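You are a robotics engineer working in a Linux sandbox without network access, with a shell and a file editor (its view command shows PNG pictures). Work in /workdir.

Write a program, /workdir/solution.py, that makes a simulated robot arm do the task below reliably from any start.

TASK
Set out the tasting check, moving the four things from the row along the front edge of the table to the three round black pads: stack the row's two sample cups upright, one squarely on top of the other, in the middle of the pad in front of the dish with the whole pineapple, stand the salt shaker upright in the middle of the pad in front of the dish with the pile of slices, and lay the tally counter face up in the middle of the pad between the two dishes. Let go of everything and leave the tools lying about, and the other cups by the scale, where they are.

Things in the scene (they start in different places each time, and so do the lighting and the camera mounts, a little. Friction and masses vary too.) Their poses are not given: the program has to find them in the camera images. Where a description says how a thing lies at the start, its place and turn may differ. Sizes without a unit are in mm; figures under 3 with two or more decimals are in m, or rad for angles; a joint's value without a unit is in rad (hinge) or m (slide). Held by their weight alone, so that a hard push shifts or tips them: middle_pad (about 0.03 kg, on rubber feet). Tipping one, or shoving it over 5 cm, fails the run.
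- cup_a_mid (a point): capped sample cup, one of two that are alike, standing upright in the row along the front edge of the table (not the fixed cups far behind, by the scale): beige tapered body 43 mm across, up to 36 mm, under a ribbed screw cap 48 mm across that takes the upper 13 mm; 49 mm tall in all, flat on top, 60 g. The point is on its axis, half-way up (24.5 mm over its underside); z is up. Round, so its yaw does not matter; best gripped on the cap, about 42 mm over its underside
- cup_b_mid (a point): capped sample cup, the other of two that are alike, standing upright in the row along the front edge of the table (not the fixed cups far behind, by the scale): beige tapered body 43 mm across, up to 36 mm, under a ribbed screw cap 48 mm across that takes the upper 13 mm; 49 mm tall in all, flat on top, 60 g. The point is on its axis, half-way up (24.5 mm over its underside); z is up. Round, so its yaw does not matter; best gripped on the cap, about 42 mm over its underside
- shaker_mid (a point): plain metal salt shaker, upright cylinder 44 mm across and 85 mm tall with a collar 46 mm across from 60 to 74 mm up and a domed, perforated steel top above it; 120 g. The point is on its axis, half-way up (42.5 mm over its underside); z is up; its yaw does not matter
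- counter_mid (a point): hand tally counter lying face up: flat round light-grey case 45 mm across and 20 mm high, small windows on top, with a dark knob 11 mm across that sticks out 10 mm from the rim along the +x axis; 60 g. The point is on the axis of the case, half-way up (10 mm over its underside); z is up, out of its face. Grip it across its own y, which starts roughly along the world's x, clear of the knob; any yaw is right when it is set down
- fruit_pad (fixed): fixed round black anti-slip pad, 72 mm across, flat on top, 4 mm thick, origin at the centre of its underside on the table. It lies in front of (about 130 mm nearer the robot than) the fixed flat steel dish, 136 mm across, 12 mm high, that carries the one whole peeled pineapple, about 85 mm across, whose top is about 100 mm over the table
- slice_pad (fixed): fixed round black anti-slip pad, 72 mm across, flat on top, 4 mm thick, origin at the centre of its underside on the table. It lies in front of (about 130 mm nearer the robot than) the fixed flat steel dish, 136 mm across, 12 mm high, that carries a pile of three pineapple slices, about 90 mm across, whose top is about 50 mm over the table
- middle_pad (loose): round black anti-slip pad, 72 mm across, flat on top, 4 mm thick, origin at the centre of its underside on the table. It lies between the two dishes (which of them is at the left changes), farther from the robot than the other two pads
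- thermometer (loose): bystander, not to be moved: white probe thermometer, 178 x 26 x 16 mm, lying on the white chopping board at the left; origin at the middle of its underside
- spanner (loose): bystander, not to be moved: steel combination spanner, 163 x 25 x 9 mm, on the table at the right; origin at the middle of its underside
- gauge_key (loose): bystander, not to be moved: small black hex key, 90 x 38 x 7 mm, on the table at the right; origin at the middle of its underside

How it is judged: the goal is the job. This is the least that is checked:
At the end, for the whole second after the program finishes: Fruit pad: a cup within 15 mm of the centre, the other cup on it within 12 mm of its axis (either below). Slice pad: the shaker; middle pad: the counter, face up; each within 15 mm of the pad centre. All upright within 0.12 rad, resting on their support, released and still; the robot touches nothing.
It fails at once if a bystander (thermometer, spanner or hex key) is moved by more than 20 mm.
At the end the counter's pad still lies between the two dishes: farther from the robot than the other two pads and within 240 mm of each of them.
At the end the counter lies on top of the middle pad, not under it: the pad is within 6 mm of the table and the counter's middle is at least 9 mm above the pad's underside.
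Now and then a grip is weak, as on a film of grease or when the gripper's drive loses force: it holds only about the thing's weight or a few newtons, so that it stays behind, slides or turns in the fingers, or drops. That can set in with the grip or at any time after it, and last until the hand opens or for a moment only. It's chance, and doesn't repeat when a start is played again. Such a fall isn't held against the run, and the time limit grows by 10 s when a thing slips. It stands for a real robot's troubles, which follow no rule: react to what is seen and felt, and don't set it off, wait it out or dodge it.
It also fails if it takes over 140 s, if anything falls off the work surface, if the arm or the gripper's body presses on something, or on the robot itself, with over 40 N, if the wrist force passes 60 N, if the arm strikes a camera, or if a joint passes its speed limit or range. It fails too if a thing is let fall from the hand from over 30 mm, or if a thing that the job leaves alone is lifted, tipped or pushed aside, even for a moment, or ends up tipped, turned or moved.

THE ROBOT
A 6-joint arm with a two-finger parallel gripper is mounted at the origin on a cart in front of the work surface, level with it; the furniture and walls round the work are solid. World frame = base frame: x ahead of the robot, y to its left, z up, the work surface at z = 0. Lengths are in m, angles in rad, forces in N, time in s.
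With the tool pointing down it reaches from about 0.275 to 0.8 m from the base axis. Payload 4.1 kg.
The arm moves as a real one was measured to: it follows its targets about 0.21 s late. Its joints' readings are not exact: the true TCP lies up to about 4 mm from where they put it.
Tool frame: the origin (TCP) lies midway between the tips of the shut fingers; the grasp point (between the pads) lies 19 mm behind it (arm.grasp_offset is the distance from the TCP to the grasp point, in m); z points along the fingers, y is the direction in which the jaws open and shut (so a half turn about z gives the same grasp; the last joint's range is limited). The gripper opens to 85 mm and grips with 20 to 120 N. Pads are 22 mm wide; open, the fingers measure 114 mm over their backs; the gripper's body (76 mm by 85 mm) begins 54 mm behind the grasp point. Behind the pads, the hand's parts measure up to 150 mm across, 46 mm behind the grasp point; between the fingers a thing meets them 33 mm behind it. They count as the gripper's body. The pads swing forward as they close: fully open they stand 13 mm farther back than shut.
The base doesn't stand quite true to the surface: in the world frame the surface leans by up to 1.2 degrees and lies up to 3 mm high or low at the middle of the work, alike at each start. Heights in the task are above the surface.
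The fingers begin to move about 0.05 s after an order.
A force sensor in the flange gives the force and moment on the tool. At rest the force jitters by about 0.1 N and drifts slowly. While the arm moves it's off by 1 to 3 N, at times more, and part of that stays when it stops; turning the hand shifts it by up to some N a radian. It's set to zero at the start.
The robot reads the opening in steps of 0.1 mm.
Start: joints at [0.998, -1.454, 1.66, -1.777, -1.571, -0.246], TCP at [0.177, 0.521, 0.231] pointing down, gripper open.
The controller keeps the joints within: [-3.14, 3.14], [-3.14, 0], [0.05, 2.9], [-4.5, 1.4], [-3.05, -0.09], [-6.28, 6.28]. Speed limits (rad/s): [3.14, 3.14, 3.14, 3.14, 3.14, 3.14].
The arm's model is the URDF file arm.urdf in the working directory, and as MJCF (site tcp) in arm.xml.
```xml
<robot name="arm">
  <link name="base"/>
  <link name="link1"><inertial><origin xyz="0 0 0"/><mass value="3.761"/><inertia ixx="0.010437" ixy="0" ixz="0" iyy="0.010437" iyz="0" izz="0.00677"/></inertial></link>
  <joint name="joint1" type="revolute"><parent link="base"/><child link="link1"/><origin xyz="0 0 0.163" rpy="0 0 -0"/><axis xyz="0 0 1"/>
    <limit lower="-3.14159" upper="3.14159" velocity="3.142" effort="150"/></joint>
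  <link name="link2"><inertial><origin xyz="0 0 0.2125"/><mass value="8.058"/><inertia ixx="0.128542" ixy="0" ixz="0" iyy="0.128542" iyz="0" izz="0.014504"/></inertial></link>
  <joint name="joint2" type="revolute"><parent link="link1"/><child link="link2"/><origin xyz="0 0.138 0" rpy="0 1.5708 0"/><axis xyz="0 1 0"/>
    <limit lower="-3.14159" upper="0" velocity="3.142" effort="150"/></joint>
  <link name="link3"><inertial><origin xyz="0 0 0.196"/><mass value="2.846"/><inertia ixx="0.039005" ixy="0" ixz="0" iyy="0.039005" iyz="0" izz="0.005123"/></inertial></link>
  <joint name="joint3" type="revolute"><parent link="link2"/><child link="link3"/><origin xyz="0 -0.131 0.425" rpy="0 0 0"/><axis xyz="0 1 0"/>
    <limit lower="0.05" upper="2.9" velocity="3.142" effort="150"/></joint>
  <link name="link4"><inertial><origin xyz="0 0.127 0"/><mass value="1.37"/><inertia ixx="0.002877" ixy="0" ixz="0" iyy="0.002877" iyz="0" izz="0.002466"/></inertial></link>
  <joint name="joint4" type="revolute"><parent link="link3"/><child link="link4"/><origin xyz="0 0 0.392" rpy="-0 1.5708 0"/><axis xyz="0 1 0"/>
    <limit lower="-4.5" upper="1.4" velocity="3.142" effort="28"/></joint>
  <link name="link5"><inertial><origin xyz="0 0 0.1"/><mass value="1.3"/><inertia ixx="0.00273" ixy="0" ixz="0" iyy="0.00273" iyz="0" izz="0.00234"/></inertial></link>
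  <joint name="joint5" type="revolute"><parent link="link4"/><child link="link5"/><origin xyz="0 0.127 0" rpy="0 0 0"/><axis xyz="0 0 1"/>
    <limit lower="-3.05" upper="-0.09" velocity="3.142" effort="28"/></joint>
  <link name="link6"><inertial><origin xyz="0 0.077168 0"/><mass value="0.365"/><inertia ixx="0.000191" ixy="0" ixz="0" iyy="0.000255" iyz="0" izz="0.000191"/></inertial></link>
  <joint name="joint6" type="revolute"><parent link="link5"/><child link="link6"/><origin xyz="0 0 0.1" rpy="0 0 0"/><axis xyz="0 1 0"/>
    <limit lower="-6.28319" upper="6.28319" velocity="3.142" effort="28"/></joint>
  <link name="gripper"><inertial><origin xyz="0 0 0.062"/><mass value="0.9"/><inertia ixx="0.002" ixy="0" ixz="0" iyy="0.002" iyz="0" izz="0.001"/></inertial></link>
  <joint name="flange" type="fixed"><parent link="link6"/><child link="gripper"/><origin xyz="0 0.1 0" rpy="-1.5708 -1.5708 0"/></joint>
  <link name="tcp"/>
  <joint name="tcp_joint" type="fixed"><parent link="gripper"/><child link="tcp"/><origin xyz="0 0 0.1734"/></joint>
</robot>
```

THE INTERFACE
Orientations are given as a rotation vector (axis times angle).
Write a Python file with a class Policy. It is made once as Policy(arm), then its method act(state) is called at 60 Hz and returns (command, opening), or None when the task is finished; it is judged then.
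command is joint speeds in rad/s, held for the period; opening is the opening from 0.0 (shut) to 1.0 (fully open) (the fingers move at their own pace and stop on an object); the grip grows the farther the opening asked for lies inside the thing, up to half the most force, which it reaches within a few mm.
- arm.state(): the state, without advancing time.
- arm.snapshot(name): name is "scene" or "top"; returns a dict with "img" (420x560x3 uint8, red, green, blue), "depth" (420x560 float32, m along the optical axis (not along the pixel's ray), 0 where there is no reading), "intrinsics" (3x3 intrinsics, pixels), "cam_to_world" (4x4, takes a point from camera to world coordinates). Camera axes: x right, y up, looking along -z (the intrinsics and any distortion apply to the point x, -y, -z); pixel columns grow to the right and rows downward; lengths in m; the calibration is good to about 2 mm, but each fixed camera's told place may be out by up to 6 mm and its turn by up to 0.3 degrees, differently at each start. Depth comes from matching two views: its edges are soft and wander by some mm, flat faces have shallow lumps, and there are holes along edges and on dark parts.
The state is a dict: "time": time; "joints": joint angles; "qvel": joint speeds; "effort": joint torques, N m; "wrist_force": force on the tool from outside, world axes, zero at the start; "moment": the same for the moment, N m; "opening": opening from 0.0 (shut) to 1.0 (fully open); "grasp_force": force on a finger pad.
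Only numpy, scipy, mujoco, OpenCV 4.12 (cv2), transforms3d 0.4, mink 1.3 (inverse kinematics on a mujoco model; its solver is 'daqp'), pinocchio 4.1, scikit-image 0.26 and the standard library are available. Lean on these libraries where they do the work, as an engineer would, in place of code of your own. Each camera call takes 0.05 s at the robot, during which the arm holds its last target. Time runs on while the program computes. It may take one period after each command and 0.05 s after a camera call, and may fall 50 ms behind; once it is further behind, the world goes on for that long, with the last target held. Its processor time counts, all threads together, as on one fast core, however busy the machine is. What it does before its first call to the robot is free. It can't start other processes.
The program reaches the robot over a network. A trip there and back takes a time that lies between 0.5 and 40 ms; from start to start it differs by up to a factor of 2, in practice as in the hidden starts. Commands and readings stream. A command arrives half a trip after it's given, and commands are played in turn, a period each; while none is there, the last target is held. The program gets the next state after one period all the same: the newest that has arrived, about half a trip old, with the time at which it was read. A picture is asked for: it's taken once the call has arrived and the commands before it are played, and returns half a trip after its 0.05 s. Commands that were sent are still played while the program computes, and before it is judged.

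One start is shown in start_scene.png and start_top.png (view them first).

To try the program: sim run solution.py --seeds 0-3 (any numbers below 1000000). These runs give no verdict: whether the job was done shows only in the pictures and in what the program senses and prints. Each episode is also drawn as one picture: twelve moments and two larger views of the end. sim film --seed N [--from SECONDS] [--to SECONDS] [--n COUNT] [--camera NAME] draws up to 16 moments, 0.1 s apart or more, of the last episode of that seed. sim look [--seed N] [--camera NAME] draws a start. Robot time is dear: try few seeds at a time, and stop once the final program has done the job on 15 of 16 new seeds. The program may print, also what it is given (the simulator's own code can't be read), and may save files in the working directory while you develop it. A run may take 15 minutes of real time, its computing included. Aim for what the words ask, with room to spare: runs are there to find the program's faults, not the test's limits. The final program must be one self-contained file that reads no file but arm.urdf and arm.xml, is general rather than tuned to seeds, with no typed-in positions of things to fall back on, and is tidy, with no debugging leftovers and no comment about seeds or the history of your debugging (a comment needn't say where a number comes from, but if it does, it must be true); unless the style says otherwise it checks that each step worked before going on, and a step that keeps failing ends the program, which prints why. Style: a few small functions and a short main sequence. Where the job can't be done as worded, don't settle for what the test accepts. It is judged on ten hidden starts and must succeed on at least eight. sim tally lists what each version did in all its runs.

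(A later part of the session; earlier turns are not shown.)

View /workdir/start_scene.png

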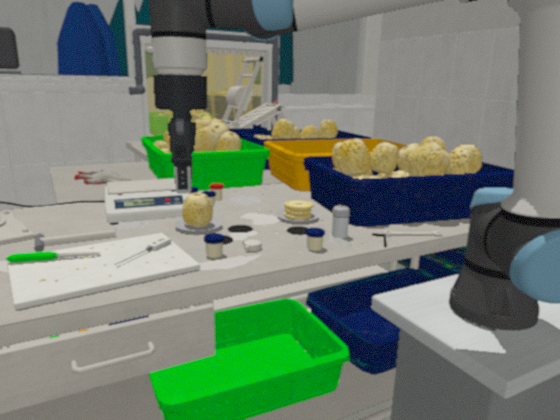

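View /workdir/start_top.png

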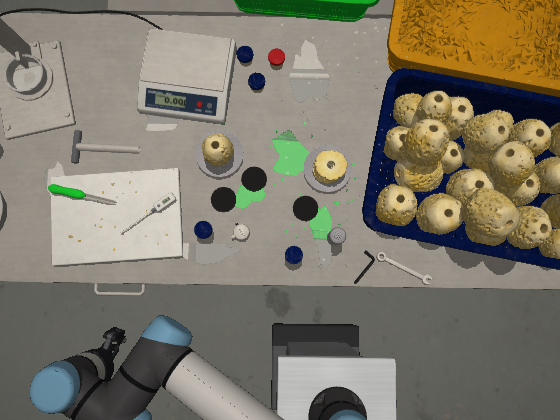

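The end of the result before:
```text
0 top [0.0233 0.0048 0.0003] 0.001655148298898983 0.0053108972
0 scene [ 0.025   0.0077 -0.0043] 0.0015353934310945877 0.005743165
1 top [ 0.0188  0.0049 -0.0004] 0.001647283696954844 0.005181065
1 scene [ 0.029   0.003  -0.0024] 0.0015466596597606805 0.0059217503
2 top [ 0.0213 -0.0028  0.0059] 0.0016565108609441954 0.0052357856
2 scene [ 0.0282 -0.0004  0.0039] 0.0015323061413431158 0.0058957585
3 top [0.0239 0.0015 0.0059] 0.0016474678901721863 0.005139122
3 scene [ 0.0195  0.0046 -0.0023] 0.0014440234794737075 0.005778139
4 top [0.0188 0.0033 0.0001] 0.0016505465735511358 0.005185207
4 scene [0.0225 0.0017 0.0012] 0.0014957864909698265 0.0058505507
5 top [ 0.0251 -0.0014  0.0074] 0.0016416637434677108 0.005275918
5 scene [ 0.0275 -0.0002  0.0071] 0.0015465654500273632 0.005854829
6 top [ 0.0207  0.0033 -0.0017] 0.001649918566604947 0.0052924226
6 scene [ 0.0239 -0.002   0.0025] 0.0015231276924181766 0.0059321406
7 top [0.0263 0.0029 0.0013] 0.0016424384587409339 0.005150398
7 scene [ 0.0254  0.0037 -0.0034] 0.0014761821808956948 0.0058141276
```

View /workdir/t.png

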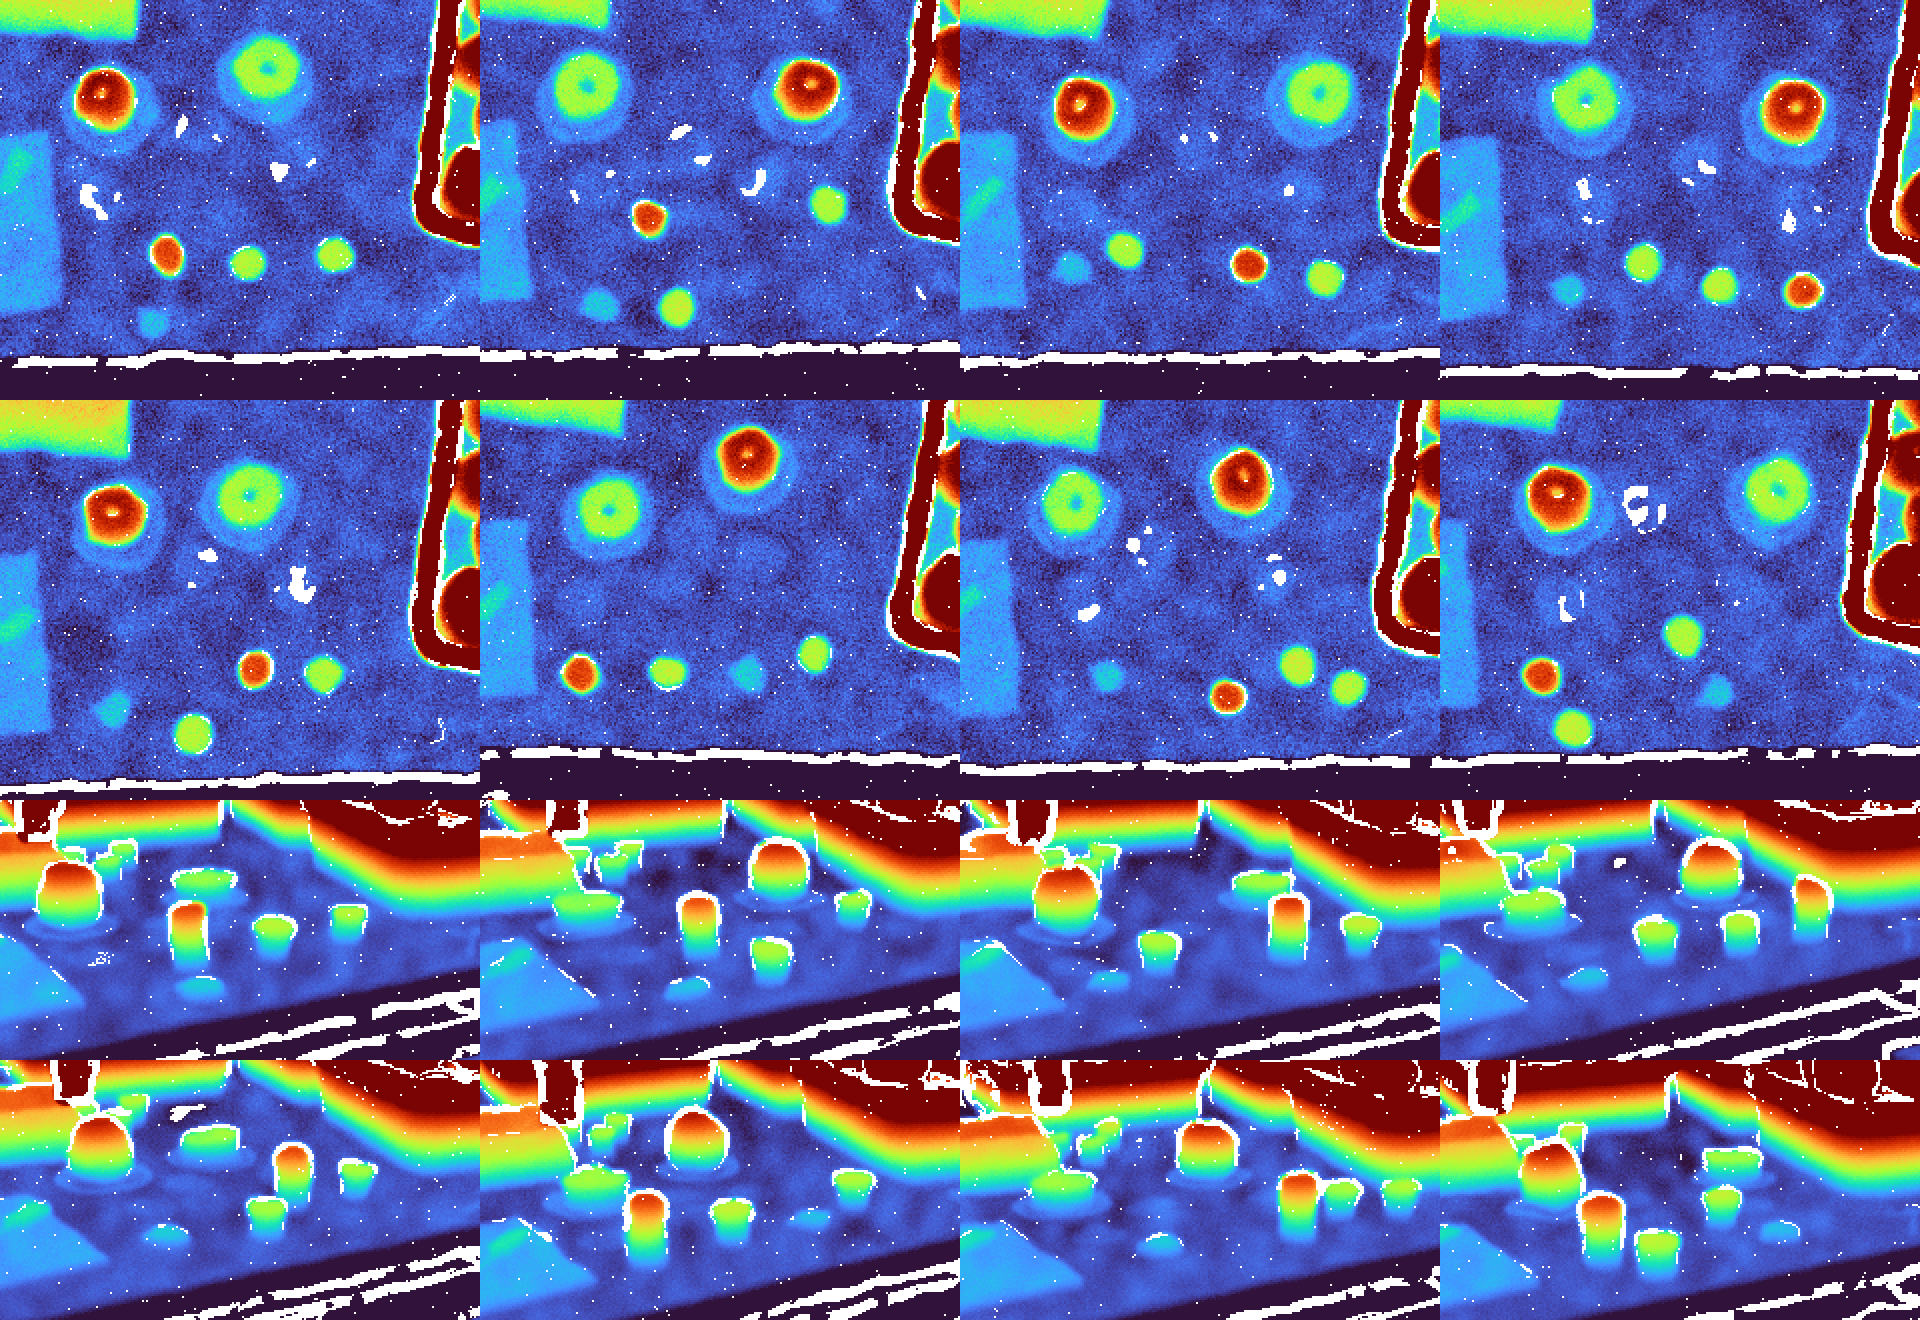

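```bash
cd /workdir; cat > v2.py <<'E'
import pickle,numpy as np,cv2
c=[(152,323),(120,307),(113,268),(126,291),(114,310),(270,276),(147,276),(276,292)]
s=[(203,190),(208,190),(150,182),(148,182),(168,178),(330,161),(203,187),(340,173)]
T=[];S=[]
for i in range(8):
    d=pickle.load(open(f'data/s{i}.pkl','rb'))
    u,v=160+c[i][0]//2,100+c[i][1]//2
    im=np.mean([t['img'] for t in d['top']],0).astype('u1')
    T.append(cv2.resize(im[v-20:v+20,u-20:u+20],None,fx=10,fy=10,interpolation=cv2.INTER_NEAREST))
    u,v=150+s[i][0]//2,160+s[i][1]//2
    im=np.mean([t['img'] for t in d['scene']],0).astype('u1')
    S.append(cv2.resize(im[v-12:v+12,u-20:u+20],None,fx=10,fy=10,interpolation=cv2.INTER_CUBIC))
g=lambda L:np.vstack([np.hstack(L[:4]),np.hstack(L[4:])])[...,::-1]
cv2.imwrite('t.png',np.vstack([g(T),g(S)]))
E
python v2.py
```

View /workdir/t.png

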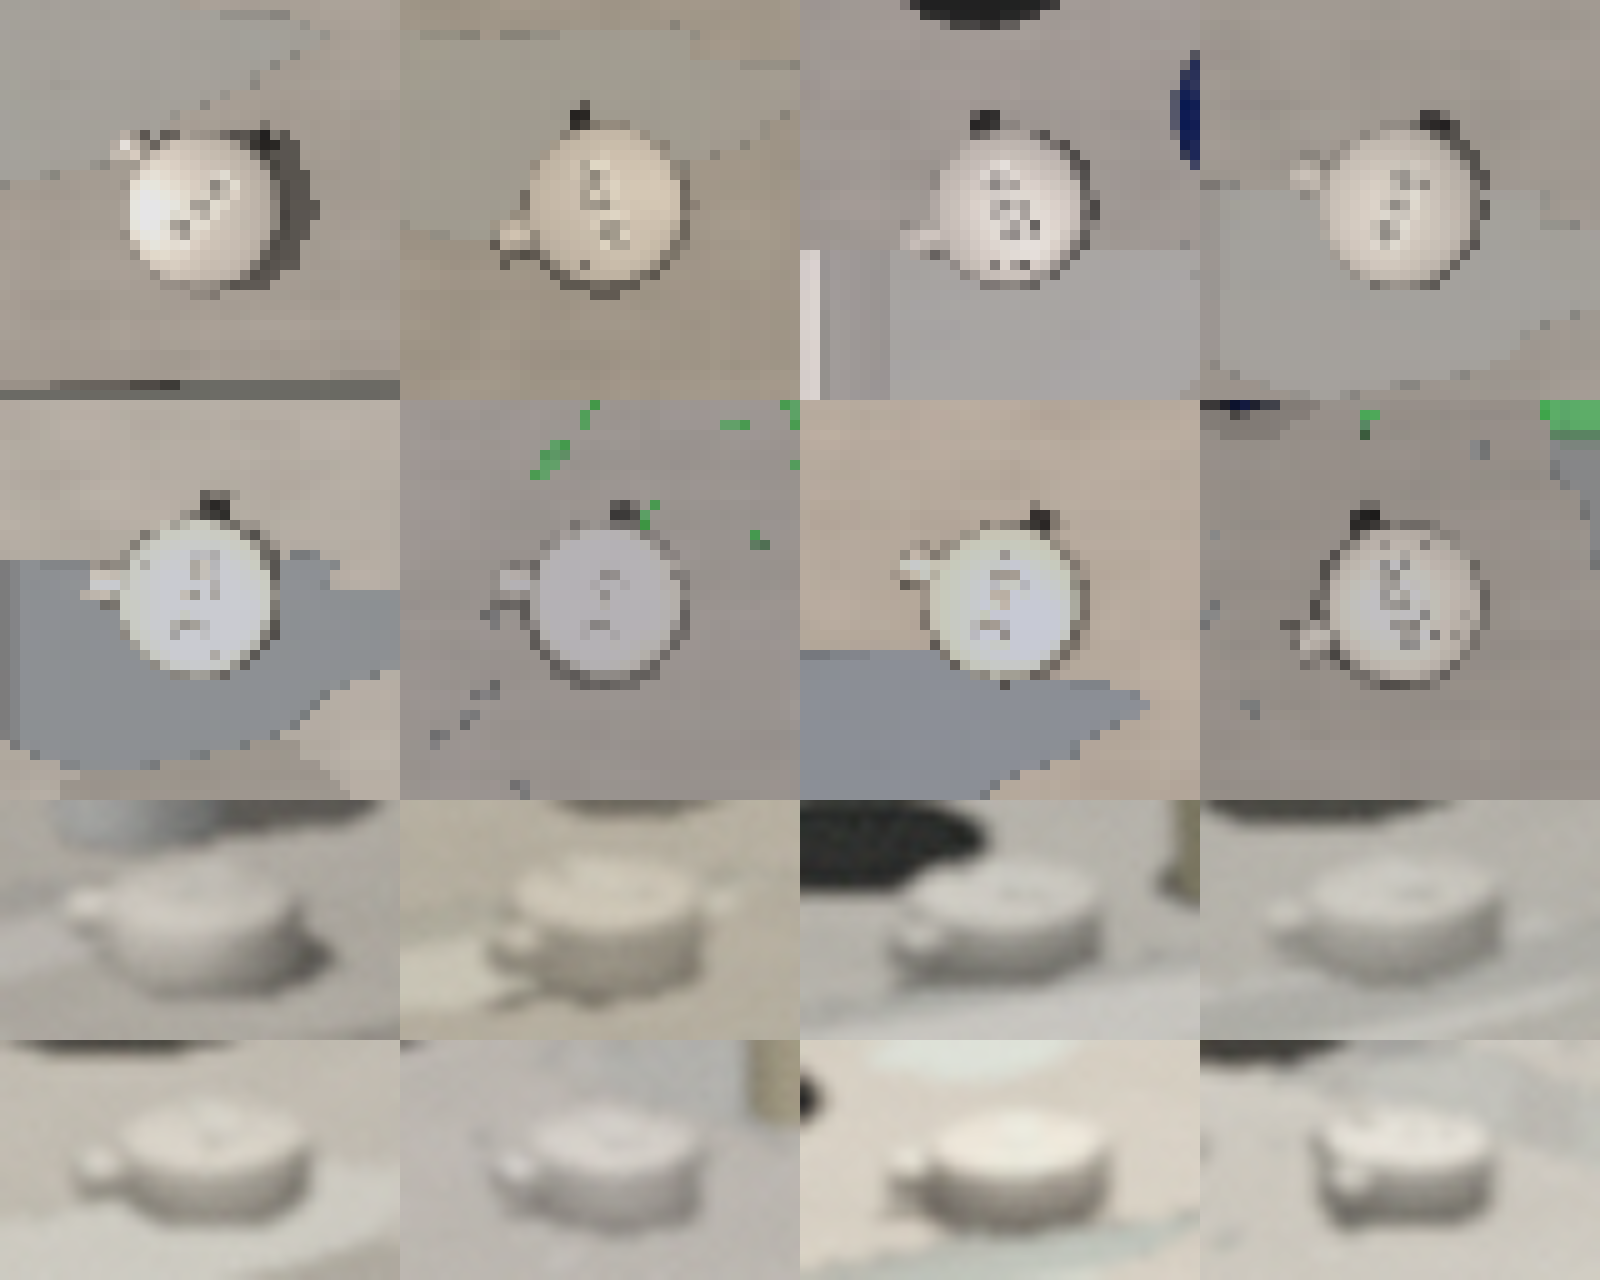

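```bash
cd /workdir; cat > perc.py <<'E'
import cv2, numpy as np
from scipy import ndimage
from scipy.spatial import cKDTree
from scipy.spatial.transform import Rotation
from skimage.feature import peak_local_max
CELL=0.002
GRID=np.stack(np.meshgrid(np.arange(0.2,0.86,CELL),np.arange(-0.3,0.6,CELL),indexing='ij'),-1)
def cloud(shots):
    depth=np.array([s['depth'] for s in shots]); seen=(depth>0).sum(0)
    depth=depth.sum(0)/np.maximum(seen,1)
    v,u=np.nonzero(seen); K,pose=shots[0]['intrinsics'],shots[0]['cam_to_world']
    rays=np.c_[(u-K[0,2])/K[0,0],(K[1,2]-v)/K[1,1],-np.ones(len(u))]
    p=rays*depth[v,u,None]@pose[:3,:3].T+pose[:3,3]
    return p[np.all((p[:,:2]>GRID[0,0]-.02)&(p[:,:2]<GRID[-1,-1]+.02),1)]
def fit_table(p):
    A=np.c_[p[:,:2],np.ones(len(p))]; c=np.zeros(3)
    for band in (.03,.012,.006,.004,.004,.004):
        on=abs(A@c-p[:,2])<band; c=np.linalg.lstsq(A[on],p[on,2],rcond=None)[0]
    T=np.eye(4); T[:3,:3]=Rotation.align_vectors([[-c[0],-c[1],1]],[[0,0,1]])[0].as_matrix(); T[2,3]=c[2]
    return T
class View:
    def __init__(s,shots,table):
        s.img=np.mean([x['img'] for x in shots],0,dtype=np.float32)
        s.K=shots[0]['intrinsics']; s.to_cam=np.linalg.inv(shots[0]['cam_to_world'])@table
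        p=(cloud(shots)-table[:3,3])@table[:3,:3]
        s.height=ndimage.median_filter(p[cKDTree(p[:,:2]).query(GRID)[1],2],3)
        s.rgb=s.colour(GRID,s.height)
    def colour(s,xy,z):
        p=np.dstack([xy,np.broadcast_to(z,xy.shape[:2])])@s.to_cam[:3,:3].T+s.to_cam[:3,3]
        uv=(p[...,:2]/p[...,2:]*[-s.K[0,0],s.K[1,1]]+s.K[:2,2]).astype(np.float32)
        return cv2.remap(s.img,uv,None,cv2.INTER_LINEAR)
    def rim(s,xy,r,z):
        a=np.linspace(0,2*np.pi,48,endpoint=False); ring=np.c_[np.cos(a),np.sin(a)]
        for step in (.001,.00025):
            c=xy+step*np.mgrid[-7:8,-7:8].reshape(2,-1).T
            i,o=(s.colour(c[:,None]+ring*(r+d),z) for d in (-.0015,.0015))
            xy=c[np.sqrt(np.linalg.norm(i-o,axis=2)).mean(1).argmax()]
        return xy
    def discs(s,mask,r):
        room=ndimage.distance_transform_edt(ndimage.binary_closing(mask))*CELL
        pk=peak_local_max(room,min_distance=int(r/CELL),threshold_abs=.6*r)
        return [(GRID[i,j],room[i,j]) for i,j in pk]
E
cat > v3.py <<'E'
import pickle,time
from perc import *
np.set_printoptions(precision=4,suppress=True)
L=[]
for i in range(8):
    d=pickle.load(open(f'data/s{i}.pkl','rb'));t=time.time()
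    T=fit_table(cloud(d['top']));v=View(d['top'],T);print(i,T[2],time.time()-t)
    h=v.height;R,G,B=np.moveaxis(v.rgb,2,0);lum=v.rgb.mean(2);tab=np.median(lum[abs(h)<.004])
    blue=(B-R>20)&(B>1.3*G)
    for n,m,r,z in (('pad',(lum<.45*tab)&~blue&(abs(h)<.012),.036,.004),('cup',blue&(h>.03),.024,.049),('shaker',(h>.06)&(h<.1)&(abs(R-B)<25),.023,.074),('counter',(h>.0125)&(h<.032),.0225,.02)):
        for xy,rr in v.discs(m,r):
            c=v.rim(xy,r,z);dd=np.linalg.norm(GRID-c,axis=2)
            print('  ',n,xy,'%.4f'%rr,c-xy,'h %.4f'%np.median(h[dd<.012]),'ring %.4f'%np.median(h[(dd>r+.008)&(dd<r+.014)]),np.median(v.rgb[dd<.012],0),round(tab))
    if i<3:
        im=cv2.applyColorMap(((h+.005)/.04*255).clip(0,255).astype('u1'),cv2.COLORMAP_TURBO)
        L.append(np.vstack([v.rgb[::-1,::-1,::-1].astype('u1'),im[::-1,::-1]]))
cv2.imwrite('t.png',cv2.resize(np.hstack(L),None,fx=1.4,fy=1.4))
E
python v3.py
```

View /workdir/t.png

```text
0 [ 0.0223  0.0032  0.9997 -0.0124] 0.3616597652435303
   pad [0.616 0.1  ] 0.0344 [-0.0002  0.    ] h 0.0028 ring 0.0004 [29.0277 27.2917 27.5143] 156
   pad [0.574 0.37 ] 0.0341 [ 0.0008 -0.0005] h 0.0026 ring -0.0003 [29.1667 27.6908 27.514 ] 156
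   pad [0.666 0.23 ] 0.0341 [ 0.     -0.0005] h 0.0021 ring -0.0005 [28.9785 27.3034 27.54  ] 156
   cup [ 0.676 -0.1  ] 0.0224 [-0.0088 -0.0068] h 0.0506 ring 0.0268 [ 7.2943 20.0716 65.0059] 156
   cup [0.48 0.05] 0.0220 [-0.0015  0.0015] h 0.0485 ring 0.0015 [15.5589 26.9699 72.7498] 156
   cup [ 0.792 -0.126] 0.0213 [ 0.0068 -0.007 ] h 0.0645 ring 0.0794 [ 6.6497 19.0814 64.1484] 156
   cup [0.472 0.166] 0.0209 [-0.001   0.0003] h 0.0476 ring 0.0003 [13.25   26.1488 73.3594] 156
   cup [ 0.492 -0.184] 0.0197 [ 0.007  -0.0088] h 0.0955 ring 0.0979 [ 7.5002 19.9476 63.6414] 156
   cup [ 0.61  -0.094] 0.0197 [ 0.0078 -0.003 ] h 0.0987 ring 0.0655 [ 6.6338 19.291  62.1099] 156
   shaker [0.486 0.278] 0.0197 [-0.006  -0.0035] h 0.0814 ring 0.0008 [156.5345 151.7598 148.8048] 156
   counter [0.448 0.558] 0.0316 [0.008  0.0055] h 0.0160 ring 0.0143 [221.4323 216.146  205.9642] 156
   counter [0.632 0.492] 0.0268 [-0.0052 -0.0077] h 0.0266 ring 0.0138 [189.931  185.4446 171.4974] 156
   counter [0.554 0.482] 0.0242 [0.0078 0.0087] h 0.0149 ring 0.0140 [213.7188 206.5228 196.3542] 156
   counter [0.526 0.532] 0.0228 [-0.005 -0.001] h 0.0147 ring 0.0136 [217.5716 210.2238 199.9596] 156
   counter [0.442 0.504] 0.0221 [-0.0048  0.0015] h 0.0151 ring 0.0121 [221.9971 216.7891 206.7188] 156
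   counter [0.592 0.5  ] 0.0215 [0.007  0.0042] h 0.0244 ring 0.0137 [219.2997 214.9551 206.8278] 156
   counter [0.518 0.572] 0.0190 [ 0.0035 -0.0002] h 0.0146 ring 0.0134 [217.8398 210.345  200.3955] 156
   counter [ 0.686 -0.14 ] 0.0170 [ 0.0072 -0.003 ] h 0.0196 ring 0.1029 [10.0511 19.6029 57.5124] 156
   counter [ 0.648 -0.132] 0.0160 [ 0.0012 -0.0055] h 0.0163 ring 0.0655 [ 5.2578 16.4779 55.9062] 156
   counter [0.394 0.302] 0.0156 [0.0008 0.0015] h 0.0173 ring -0.0008 [209.6979 200.293  189.2051] 156
1 [ 0.0178  0.0035  0.9998 -0.0109] 0.2523810863494873
   pad [0.572 0.114] 0.0349 [-0.0002  0.0003] h 0.0059 ring -0.0000 [32.9987 30.8522 28.5234] 149
   pad [0.566 0.344] 0.0341 [-0.001  0.   ] h 0.0046 ring -0.0007 [33.0415 30.6468 28.5972] 149
   pad [0.618 0.214] 0.0340 [-0.0002  0.0008] h 0.0028 ring 0.0003 [33.0208 30.6855 28.6862] 149
   cup [0.396 0.234] 0.0224 [-0.0002 -0.0015] h 0.0489 ring 0.0008 [13.2637 26.     70.8893] 149
   cup [0.532 0.024] 0.0220 [-0.0035  0.0032] h 0.0466 ring 0.0022 [16.0391 27.1706 70.8024] 149
   cup [ 0.588 -0.078] 0.0206 [-0.0058 -0.0088] h 0.0879 ring 0.1094 [ 5.7812 17.5182 53.9512] 149
   cup [ 0.67  -0.096] 0.0201 [-0.0088 -0.0053] h 0.0946 ring 0.0239 [ 7.9258 18.6891 57.918 ] 149
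   cup [ 0.482 -0.176] 0.0197 [ 0.007 -0.006] h 0.0909 ring 0.0873 [ 7.1423 18.5423 57.9463] 149
   cup [ 0.82  -0.124] 0.0197 [ 0.0065 -0.0088] h 0.0986 ring 0.0712 [ 5.2246 17.1133 56.9167] 149
   cup [ 0.78 -0.12] 0.0184 [ 0.0078 -0.006 ] h 0.0647 ring 0.0834 [ 4.9907 17.014  57.5221] 149
   cup [ 0.536 -0.072] 0.0171 [ 0.0078 -0.007 ] h 0.0961 ring 0.1102 [10.1151 20.7383 59.3449] 149
   shaker [0.514 0.268] 0.0197 [ 0.     -0.0015] h 0.0844 ring 0.0015 [145.9398 143.3459 137.3001] 149
   counter [0.572 0.51 ] 0.0424 [-0.0035 -0.0042] h 0.0169 ring 0.0161 [212.6628 202.7158 185.9733] 149
   counter [0.444 0.474] 0.0286 [0.006  0.0068] h 0.0146 ring 0.0139 [220.5332 211.7617 195.3229] 149
   counter [0.452 0.538] 0.0189 [-0.0005  0.0085] h 0.0144 ring 0.0129 [218.1522 208.6634 192.3701] 149
   counter [0.5   0.542] 0.0171 [-0.0067 -0.0088] h 0.0133 ring 0.0132 [219.     209.5119 192.7949] 149
   counter [0.4   0.334] 0.0170 [-0.002   0.0038] h 0.0178 ring -0.0007 [198.7318 186.6295 169.9674] 149
   counter [ 0.66 -0.13] 0.0146 [-0.0032 -0.004 ] h 0.0162 ring 0.0839 [ 4.6802 14.096  45.2464] 149
   counter [0.636 0.536] 0.0144 [-0.0072  0.0078] h 0.0134 ring 0.0123 [217.0417 206.8467 190.25  ] 149
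2 [ 0.0195 -0.003   0.9998 -0.0046] 0.23572373390197754
   pad [0.55  0.362] 0.0342 [ 0.0005 -0.0008] h 0.0037 ring 0.0004 [33.1335 32.6146 32.7741] 153
   pad [0.638 0.18 ] 0.0341 [-0.0018 -0.0003] h 0.0042 ring -0.0003 [33.0977 32.6667 32.806 ] 153
   pad [0.572 0.036] 0.0333 [0.     0.0013] h 0.0056 ring -0.0005 [33.181  32.7334 32.9106] 153
   cup [0.446 0.008] 0.0221 [-0.0008  0.0025] h 0.0498 ring 0.0015 [20.125  31.4004 84.095 ] 153
   cup [ 0.604 -0.096] 0.0221 [ 0.0068 -0.0065] h 0.1021 ring 0.0754 [ 7.1146 19.5632 63.1663] 153
   cup [0.488 0.28 ] 0.0206 [-0.003  -0.0015] h 0.0476 ring 0.0009 [16.1475 30.2832 84.5824] 153
   cup [ 0.652 -0.104] 0.0206 [-0.007 -0.005] h 0.0690 ring 0.0243 [ 7.5381 19.0469 61.763 ] 153
   cup [ 0.686 -0.108] 0.0206 [-0.0015 -0.0083] h 0.0639 ring 0.0690 [ 9.1094 20.7998 64.362 ] 153
   cup [ 0.786 -0.132] 0.0197 [ 0.0075 -0.0055] h 0.0825 ring 0.0810 [ 5.903  17.9896 62.3024] 153
   cup [ 0.484 -0.178] 0.0190 [ 0.006  -0.0063] h 0.1182 ring 0.0962 [ 7.3429 20.4251 65.0073] 153
   cup [ 0.824 -0.138] 0.0181 [ 0.0018 -0.0058] h 0.0616 ring 0.0825 [ 5.4974 18.3789 62.3711] 153
   cup [ 0.508 -0.096] 0.0161 [ 0.0068 -0.0068] h 0.0940 ring 0.1161 [ 8.5832 23.2593 68.7111] 153
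   cup [ 0.532 -0.086] 0.0161 [-0.0078 -0.0083] h 0.0929 ring 0.1248 [ 9.4447 22.1146 67.6826] 153
   shaker [0.462 0.112] 0.0200 [-0.0042  0.003 ] h 0.0856 ring 0.0036 [155.0928 146.0208 151.3008] 153
   counter [0.594 0.48 ] 0.0330 [-0.0088 -0.0053] h 0.0246 ring 0.0137 [201.7516 197.0117 192.5052] 153
   counter [0.534 0.514] 0.0283 [0.0022 0.0088] h 0.0149 ring 0.0140 [216.0221 209.9375 206.3463] 153
   counter [0.482 0.52 ] 0.0256 [-0.0047  0.0002] h 0.0153 ring 0.0133 [224.     219.6706 217.1406] 153
   counter [0.496 0.568] 0.0256 [-0.0075 -0.0062] h 0.0148 ring 0.0145 [219.0876 213.623  209.651 ] 153
   counter [0.444 0.522] 0.0255 [0.0065 0.001 ] h 0.0141 ring 0.0137 [227.1439 223.     220.5944] 153
   counter [0.438 0.572] 0.0253 [-0.0033  0.0088] h 0.0150 ring 0.0135 [224.2148 220.2762 217.6973] 153
   counter [0.566 0.556] 0.0220 [-0.0002  0.0048] h 0.0140 ring 0.0138 [207.9932 202.2975 198.4297] 153
   counter [0.604 0.55 ] 0.0200 [0.0065 0.0052] h 0.0148 ring 0.0135 [209.3483 203.4072 200.3001] 153
   counter [0.466 0.354] 0.0172 [-0.0035 -0.005 ] h 0.0171 ring 0.0001 [210.6857 202.6354 196.8096] 153
   counter [ 0.642 -0.138] 0.0171 [ 0.     -0.0063] h 0.0177 ring 0.0690 [ 4.8486 16.1208 52.9596] 153
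   counter [ 0.672 -0.142] 0.0156 [ 0.0058 -0.005 ] h 0.0149 ring 0.0995 [ 6.7324 17.3841 54.7168] 153
3 [ 0.0197  0.0009  0.9998 -0.0054] 0.300966739654541
   pad [0.564 0.022] 0.0340 [0.0005 0.001 ] h 0.0038 ring 0.0002 [33.9896 32.5508 32.311 ] 151
   pad [0.576 0.314] 0.0340 [ 0.0005 -0.0008] h 0.0046 ring 0.0004 [33.9271 32.806  32.4092] 151
   pad [0.632 0.166] 0.0340 [ 0.0002 -0.0005] h 0.0050 ring -0.0003 [33.9788 32.7995 32.4453] 151
   cup [ 0.67  -0.102] 0.0206 [-0.0045 -0.0063] h 0.1168 ring 0.0221 [ 8.5036 19.9154 61.7933] 151
   cup [0.458 0.136] 0.0204 [-0.0032  0.    ] h 0.0470 ring 0.0008 [16.4395 28.0498 75.4873] 151
   cup [0.488 0.238] 0.0204 [-0.0028 -0.0003] h 0.0489 ring 0.0014 [15.0456 27.862  76.5527] 151
   cup [ 0.606 -0.094] 0.0200 [ 0.0055 -0.0045] h 0.1013 ring 0.0892 [ 6.0988 19.8535 63.5443] 151
   cup [ 0.78 -0.12] 0.0200 [ 0.0028 -0.0078] h 0.0935 ring 0.0758 [ 5.6263 18.8301 62.6624] 151
   cup [ 0.58  -0.082] 0.0189 [-0.0052 -0.0035] h 0.1120 ring 0.1044 [ 7.9141 20.6061 64.7253] 151
   cup [ 0.636 -0.098] 0.0189 [ 0.0088 -0.0068] h 0.0817 ring 0.0257 [ 6.2074 19.6029 62.8255] 151
   cup [ 0.49  -0.182] 0.0179 [ 0.0048 -0.0088] h 0.1011 ring 0.0983 [ 7.6855 20.1706 63.2448] 151
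   shaker [0.452 0.028] 0.0197 [-0.003 -0.003] h 0.0845 ring 0.0026 [154.6257 152.2603 152.0352] 151
   counter [0.536 0.544] 0.0422 [-0.0012  0.0038] h 0.0149 ring 0.0148 [207.5325 202.416  194.7767] 151
   counter [0.46 0.47] 0.0321 [-0.002   0.0048] h 0.0152 ring 0.0142 [215.9162 210.4694 202.6999] 151
   counter [0.562 0.474] 0.0305 [0.002 0.005] h 0.0276 ring 0.0139 [152.1911 158.152  138.7646] 151
   counter [0.622 0.486] 0.0297 [ 0.0072 -0.003 ] h 0.0152 ring 0.0133 [206.0116 200.3646 192.8958] 151
   counter [0.484 0.52 ] 0.0288 [ 0.0008 -0.0088] h 0.0137 ring 0.0144 [213.7842 208.0887 200.7231] 151
   counter [0.442 0.524] 0.0240 [-0.008  -0.0015] h 0.0157 ring 0.0132 [217.9928 211.7054 204.2057] 151
   counter [0.632 0.566] 0.0179 [ 0.003  -0.0032] h 0.0138 ring 0.0117 [205.8301 200.3179 192.7949] 151
   counter [0.48  0.576] 0.0171 [-0.0068 -0.0075] h 0.0147 ring 0.0139 [214.3906 208.6354 201.0664] 151
   counter [0.454 0.34 ] 0.0170 [-0.0005  0.0018] h 0.0189 ring 0.0001 [200.5994 192.4901 183.207 ] 151
   counter [ 0.64  -0.134] 0.0160 [ 0.004 -0.006] h 0.0146 ring 0.0817 [ 5.4531 17.3789 55.7956] 151
   counter [ 0.68  -0.142] 0.0144 [-0.0038 -0.007 ] h 0.0176 ring 0.0977 [ 8.0804 18.43   55.8156] 151
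4 [ 0.0174  0.0005  0.9998 -0.0098] 0.25844669342041016
   pad [0.602 0.094] 0.0344 [-0.0002  0.0003] h 0.0053 ring -0.0007 [30.0895 28.4505 28.512 ] 171
   pad [0.566 0.31 ] 0.0342 [-0.0005  0.0008] h 0.0034 ring -0.0001 [30.1654 28.5729 28.6458] 171
   pad [0.632 0.228] 0.0341 [ 0.0005 -0.0008] h 0.0044 ring 0.0003 [30.1162 28.3516 28.5104] 171
   cup [ 0.79 -0.13] 0.0240 [-0.003  -0.0038] h 0.1029 ring 0.0858 [ 4.026  15.0404 57.2044] 171
   cup [0.4   0.234] 0.0226 [-0.0008  0.001 ] h 0.0474 ring 0.0013 [16.4609 30.4193 86.0042] 171
   cup [ 0.478 -0.19 ] 0.0221 [ 0.0048 -0.0053] h 0.0990 ring 0.0997 [ 5.7773 16.7897 61.0791] 171
   cup [0.474 0.056] 0.0215 [-0.001   0.0028] h 0.0463 ring 0.0015 [13.1113 28.1979 84.3657] 171
   cup [ 0.614 -0.09 ] 0.0213 [-0.0022 -0.0085] h 0.0774 ring 0.0891 [ 4.137  15.0106 58.7406] 171
   cup [ 0.572 -0.08 ] 0.0184 [-0.0088 -0.0078] h 0.0963 ring 0.1092 [ 4.0885 15.3789 59.2656] 171
   cup [ 0.834 -0.132] 0.0179 [-0.0052 -0.0088] h 0.1110 ring 0.0913 [ 3.8802 14.2777 56.2471] 171
   cup [ 0.458 -0.276] 0.0170 [ 0.0087 -0.0063] h 0.1011 ring 0.1238 [ 6.     16.556  59.9375] 171
   cup [ 0.488 -0.104] 0.0156 [ 0.0053 -0.0088] h 0.1135 ring 0.1039 [11.2565 20.9077 62.5186] 171
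   shaker [0.478 0.152] 0.0179 [-0.0012 -0.0013] h 0.0828 ring -0.0004 [167.5241 160.0602 166.778 ] 171
   counter [0.596 0.492] 0.0377 [-0.0062 -0.0052] h 0.0163 ring 0.0149 [201.0039 202.9492 208.9883] 171
   counter [0.436 0.558] 0.0322 [0.0087 0.0058] h 0.0165 ring 0.0146 [199.8682 201.6042 207.5312] 171
   counter [0.556 0.562] 0.0288 [0.007  0.0022] h 0.0135 ring 0.0142 [200.0938 202.0117 208.    ] 171
   counter [0.512 0.534] 0.0263 [0.0048 0.0065] h 0.0153 ring 0.0143 [200.3646 202.166  208.1328] 171
   counter [0.616 0.572] 0.0228 [0.0088 0.0052] h 0.0147 ring 0.0133 [199.9496 201.8431 207.7191] 171
   counter [0.48  0.576] 0.0220 [0.0023 0.0045] h 0.0149 ring 0.0143 [199.9141 201.6657 207.5303] 171
   counter [0.444 0.472] 0.0189 [0.0068 0.0042] h 0.0141 ring 0.0129 [200.9186 202.6885 208.6602] 171
   counter [0.434 0.344] 0.0184 [ 0.0052 -0.0022] h 0.0201 ring 0.0014 [200.9271 202.3125 206.28  ] 171
   counter [ 0.632 -0.134] 0.0160 [ 0.0025 -0.0035] h 0.0180 ring 0.0849 [ 3.6022 13.7445 53.1092] 171
5 [ 0.0215 -0.0021  0.9998 -0.0042] 0.29520153999328613
   pad [0.656 0.212] 0.0341 [-0.0008 -0.0003] h 0.0036 ring -0.0002 [53.0391 52.2917 49.8724] 149
   pad [0.548 0.364] 0.0339 [ 0.0002 -0.0005] h 0.0043 ring -0.0006 [54.5143 52.8704 52.2852] 149
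   pad [0.62  0.112] 0.0331 [-0.0012  0.0015] h 0.0044 ring -0.0001 [52.6549 52.2292 49.875 ] 149
   cup [0.452 0.238] 0.0198 [-0.0032 -0.0028] h 0.0471 ring 0.0001 [46.5316 50.3242 85.6997] 149
   cup [0.482 0.036] 0.0190 [-0.0045  0.0018] h 0.0484 ring 0.0012 [46.3747 50.7669 85.5208] 149
   cup [ 0.816 -0.128] 0.0152 [-0.0042 -0.008 ] h 0.0924 ring 0.0809 [33.7077 33.6323 57.    ] 149
   shaker [0.444 0.352] 0.0197 [-0.005  -0.0075] h 0.0831 ring 0.0007 [155.5326 147.1842 154.7725] 149
   counter [0.524 0.512] 0.0385 [ 0.0088 -0.0078] h 0.0250 ring 0.0152 [178.5267 175.4359 178.7396] 149
   counter [0.446 0.554] 0.0240 [-0.006  -0.0068] h 0.0177 ring 0.0123 [181.4928 178.279  182.6577] 149
   counter [0.454 0.126] 0.0184 [-0.0072 -0.004 ] h 0.0190 ring 0.0002 [180.3717 177.5352 180.3789] 149
   counter [ 0.646 -0.136] 0.0172 [ 0.    -0.003] h 0.0151 ring 0.0849 [39.3916 38.9395 55.3413] 149
   counter [0.434 0.486] 0.0171 [-0.0043 -0.0082] h 0.0138 ring 0.0117 [181.6406 178.5137 182.6664] 149
   counter [0.454 0.444] 0.0160 [ 0.0087 -0.0015] h 0.0131 ring 0.0123 [181.7552 178.6966 182.7995] 149
   counter [ 0.676 -0.142] 0.0160 [ 0.004 -0.005] h 0.0153 ring 0.0990 [39.1865 38.8916 58.1882] 149
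   counter [0.648 0.468] 0.0140 [-0.008  -0.0077] h 0.0138 ring 0.0043 [181.5059 178.2808 182.2708] 149
6 [ 0.0195  0.0003  0.9998 -0.0128] 0.25552868843078613
   pad [0.65  0.242] 0.0349 [ 0.0002 -0.0003] h 0.0034 ring 0.0000 [30.485  27.4245 26.7393] 167
   pad [0.574 0.348] 0.0342 [-0.0005  0.    ] h 0.0035 ring 0.0002 [30.5433 27.5319 26.7539] 167
   pad [0.602 0.072] 0.0340 [ 0.     -0.0003] h 0.0076 ring -0.0006 [30.6216 27.457  26.7376] 167
   cup [0.474 0.04 ] 0.0221 [-0.0012  0.0023] h 0.0499 ring 0.0037 [17.4271 30.3802 83.0391] 167
   cup [ 0.442 -0.03 ] 0.0213 [-0.0042  0.002 ] h 0.0470 ring 0.0009 [14.0791 28.6966 83.2718] 167
   cup [ 0.658 -0.104] 0.0209 [ 0.0045 -0.0048] h 0.0957 ring 0.0299 [ 6.224  16.0312 55.9062] 167
   cup [ 0.784 -0.13 ] 0.0206 [ 0.007 -0.005] h 0.0690 ring 0.0910 [ 3.7721 14.4679 61.0892] 167
   cup [ 0.602 -0.092] 0.0197 [ 0.0058 -0.0055] h 0.0879 ring 0.0922 [ 4.6458 15.3174 57.001 ] 167
   cup [ 0.488 -0.184] 0.0170 [ 0.004  -0.0083] h 0.1070 ring 0.1051 [ 5.2617 16.5547 60.3304] 167
   cup [0.834 0.41 ] 0.0160 [ 0.002  -0.0035] h 0.0535 ring 0.0474 [31.7573 44.7912 67.5316] 167
   shaker [0.428 0.14 ] 0.0197 [-0.0035  0.0005] h 0.0843 ring 0.0020 [174.7178 161.2031 164.9069] 167
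   counter [0.558 0.552] 0.0313 [ 0.0038 -0.0015] h 0.0160 ring 0.0139 [197.8438 200.1888 211.0062] 167
   counter [0.456 0.46 ] 0.0256 [ 0.008  -0.0087] h 0.0153 ring 0.0124 [198.6268 201.0449 212.    ] 167
   counter [0.624 0.54 ] 0.0242 [ 0.008  -0.0025] h 0.0144 ring 0.0128 [197.9653 200.2487 211.1172] 167
   counter [0.438 0.528] 0.0204 [-0.0082  0.0035] h 0.0141 ring 0.0114 [197.6764 200.0791 211.0161] 167
   counter [0.514 0.478] 0.0197 [ 0.008  -0.0045] h 0.0139 ring 0.0126 [198.6175 201.     212.    ] 167
   counter [0.498 0.512] 0.0189 [-0.0072  0.0018] h 0.0148 ring 0.0125 [198.0524 200.6751 211.6458] 167
   counter [0.464 0.304] 0.0184 [-0.0018 -0.0012] h 0.0203 ring 0.0009 [198.6634 201.0417 203.9505] 167
   counter [0.634 0.482] 0.0184 [0.0032 0.0087] h 0.0153 ring 0.0123 [198.0864 200.8402 211.3745] 167
   counter [ 0.636 -0.134] 0.0146 [ 0.0055 -0.0038] h 0.0144 ring 0.0845 [ 3.4707 12.6081 48.6436] 167
7 [ 0.0239  0.001   0.9997 -0.0122] 0.2688627243041992
   pad [0.558 0.32 ] 0.0349 [0.0002 0.0002] h 0.0034 ring -0.0003 [24.5482 23.5169 22.7305] 144
   pad [0.574 0.068] 0.0345 [-0.0008  0.0008] h 0.0036 ring -0.0001 [24.5625 23.4417 22.6325] 144
   pad [0.686 0.204] 0.0340 [-0.0005  0.0005] h 0.0010 ring 0.0010 [24.5907 23.4279 22.6452] 144
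   cup [0.504 0.148] 0.0228 [-0.002  0.001] h 0.0467 ring 0.0010 [14.207  25.6654 74.2048] 144
   cup [0.382 0.298] 0.0220 [ 0.002  -0.0015] h 0.0499 ring 0.0010 [11.5449 24.654  74.9479] 144
   cup [ 0.642 -0.1  ] 0.0215 [ 0.005  -0.0048] h 0.0940 ring 0.0332 [ 3.6113 12.3006 50.9784] 144
   cup [ 0.492 -0.186] 0.0184 [ 0.0042 -0.0083] h 0.1027 ring 0.0972 [ 5.2861 14.5475 52.9336] 144
   cup [ 0.606 -0.094] 0.0184 [ 0.0058 -0.0043] h 0.0926 ring 0.1065 [ 3.8766 13.4232 51.3984] 144
   cup [ 0.81  -0.132] 0.0171 [-0.0088 -0.0035] h 0.0973 ring 0.0850 [ 3.6361 13.2604 54.    ] 144
   cup [ 0.468 -0.266] 0.0160 [0.0048 0.0022] h 0.1281 ring 0.1118 [ 5.4661 14.6823 55.085 ] 144
   shaker [0.448 0.336] 0.0200 [-0.0008 -0.0035] h 0.0827 ring 0.0022 [135.9688 134.6562 132.1517] 144
   counter [0.59  0.482] 0.0345 [-0.0008  0.0047] h 0.0276 ring 0.0145 [139.2005 140.3776 128.7025] 144
   counter [0.568 0.518] 0.0288 [0.0075 0.003 ] h 0.0259 ring 0.0135 [181.6986 179.4385 179.5983] 144
   counter [0.442 0.568] 0.0280 [-0.0058  0.0052] h 0.0143 ring 0.0134 [190.2689 188.6686 191.8438] 144
   counter [0.496 0.496] 0.0233 [-0.0077 -0.0048] h 0.0146 ring 0.0133 [191.6104 190.     193.    ] 144
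   counter [0.624 0.568] 0.0228 [ 0.0072 -0.0042] h 0.0158 ring 0.0116 [190.4167 188.9271 188.526 ] 144
   counter [0.426 0.104] 0.0172 [ 0.0018 -0.0005] h 0.0183 ring -0.0014 [187.3255 182.1605 176.6859] 144
   counter [0.476 0.536] 0.0161 [0.007  0.0088] h 0.0133 ring 0.0137 [191.     189.1693 192.3483] 144
   counter [ 0.684 -0.138] 0.0144 [-0.0025 -0.0023] h 0.0148 ring 0.1056 [ 4.4395 12.3887 46.8141] 144
   counter [0.444 0.48 ] 0.0141 [-0.008  -0.0043] h 0.0139 ring 0.0112 [191.5205 189.8555 192.9914] 144
   counter [0.51  0.456] 0.0140 [-0.007 -0.007] h 0.0136 ring 0.0113 [192.     190.1696 193.3457] 144
```

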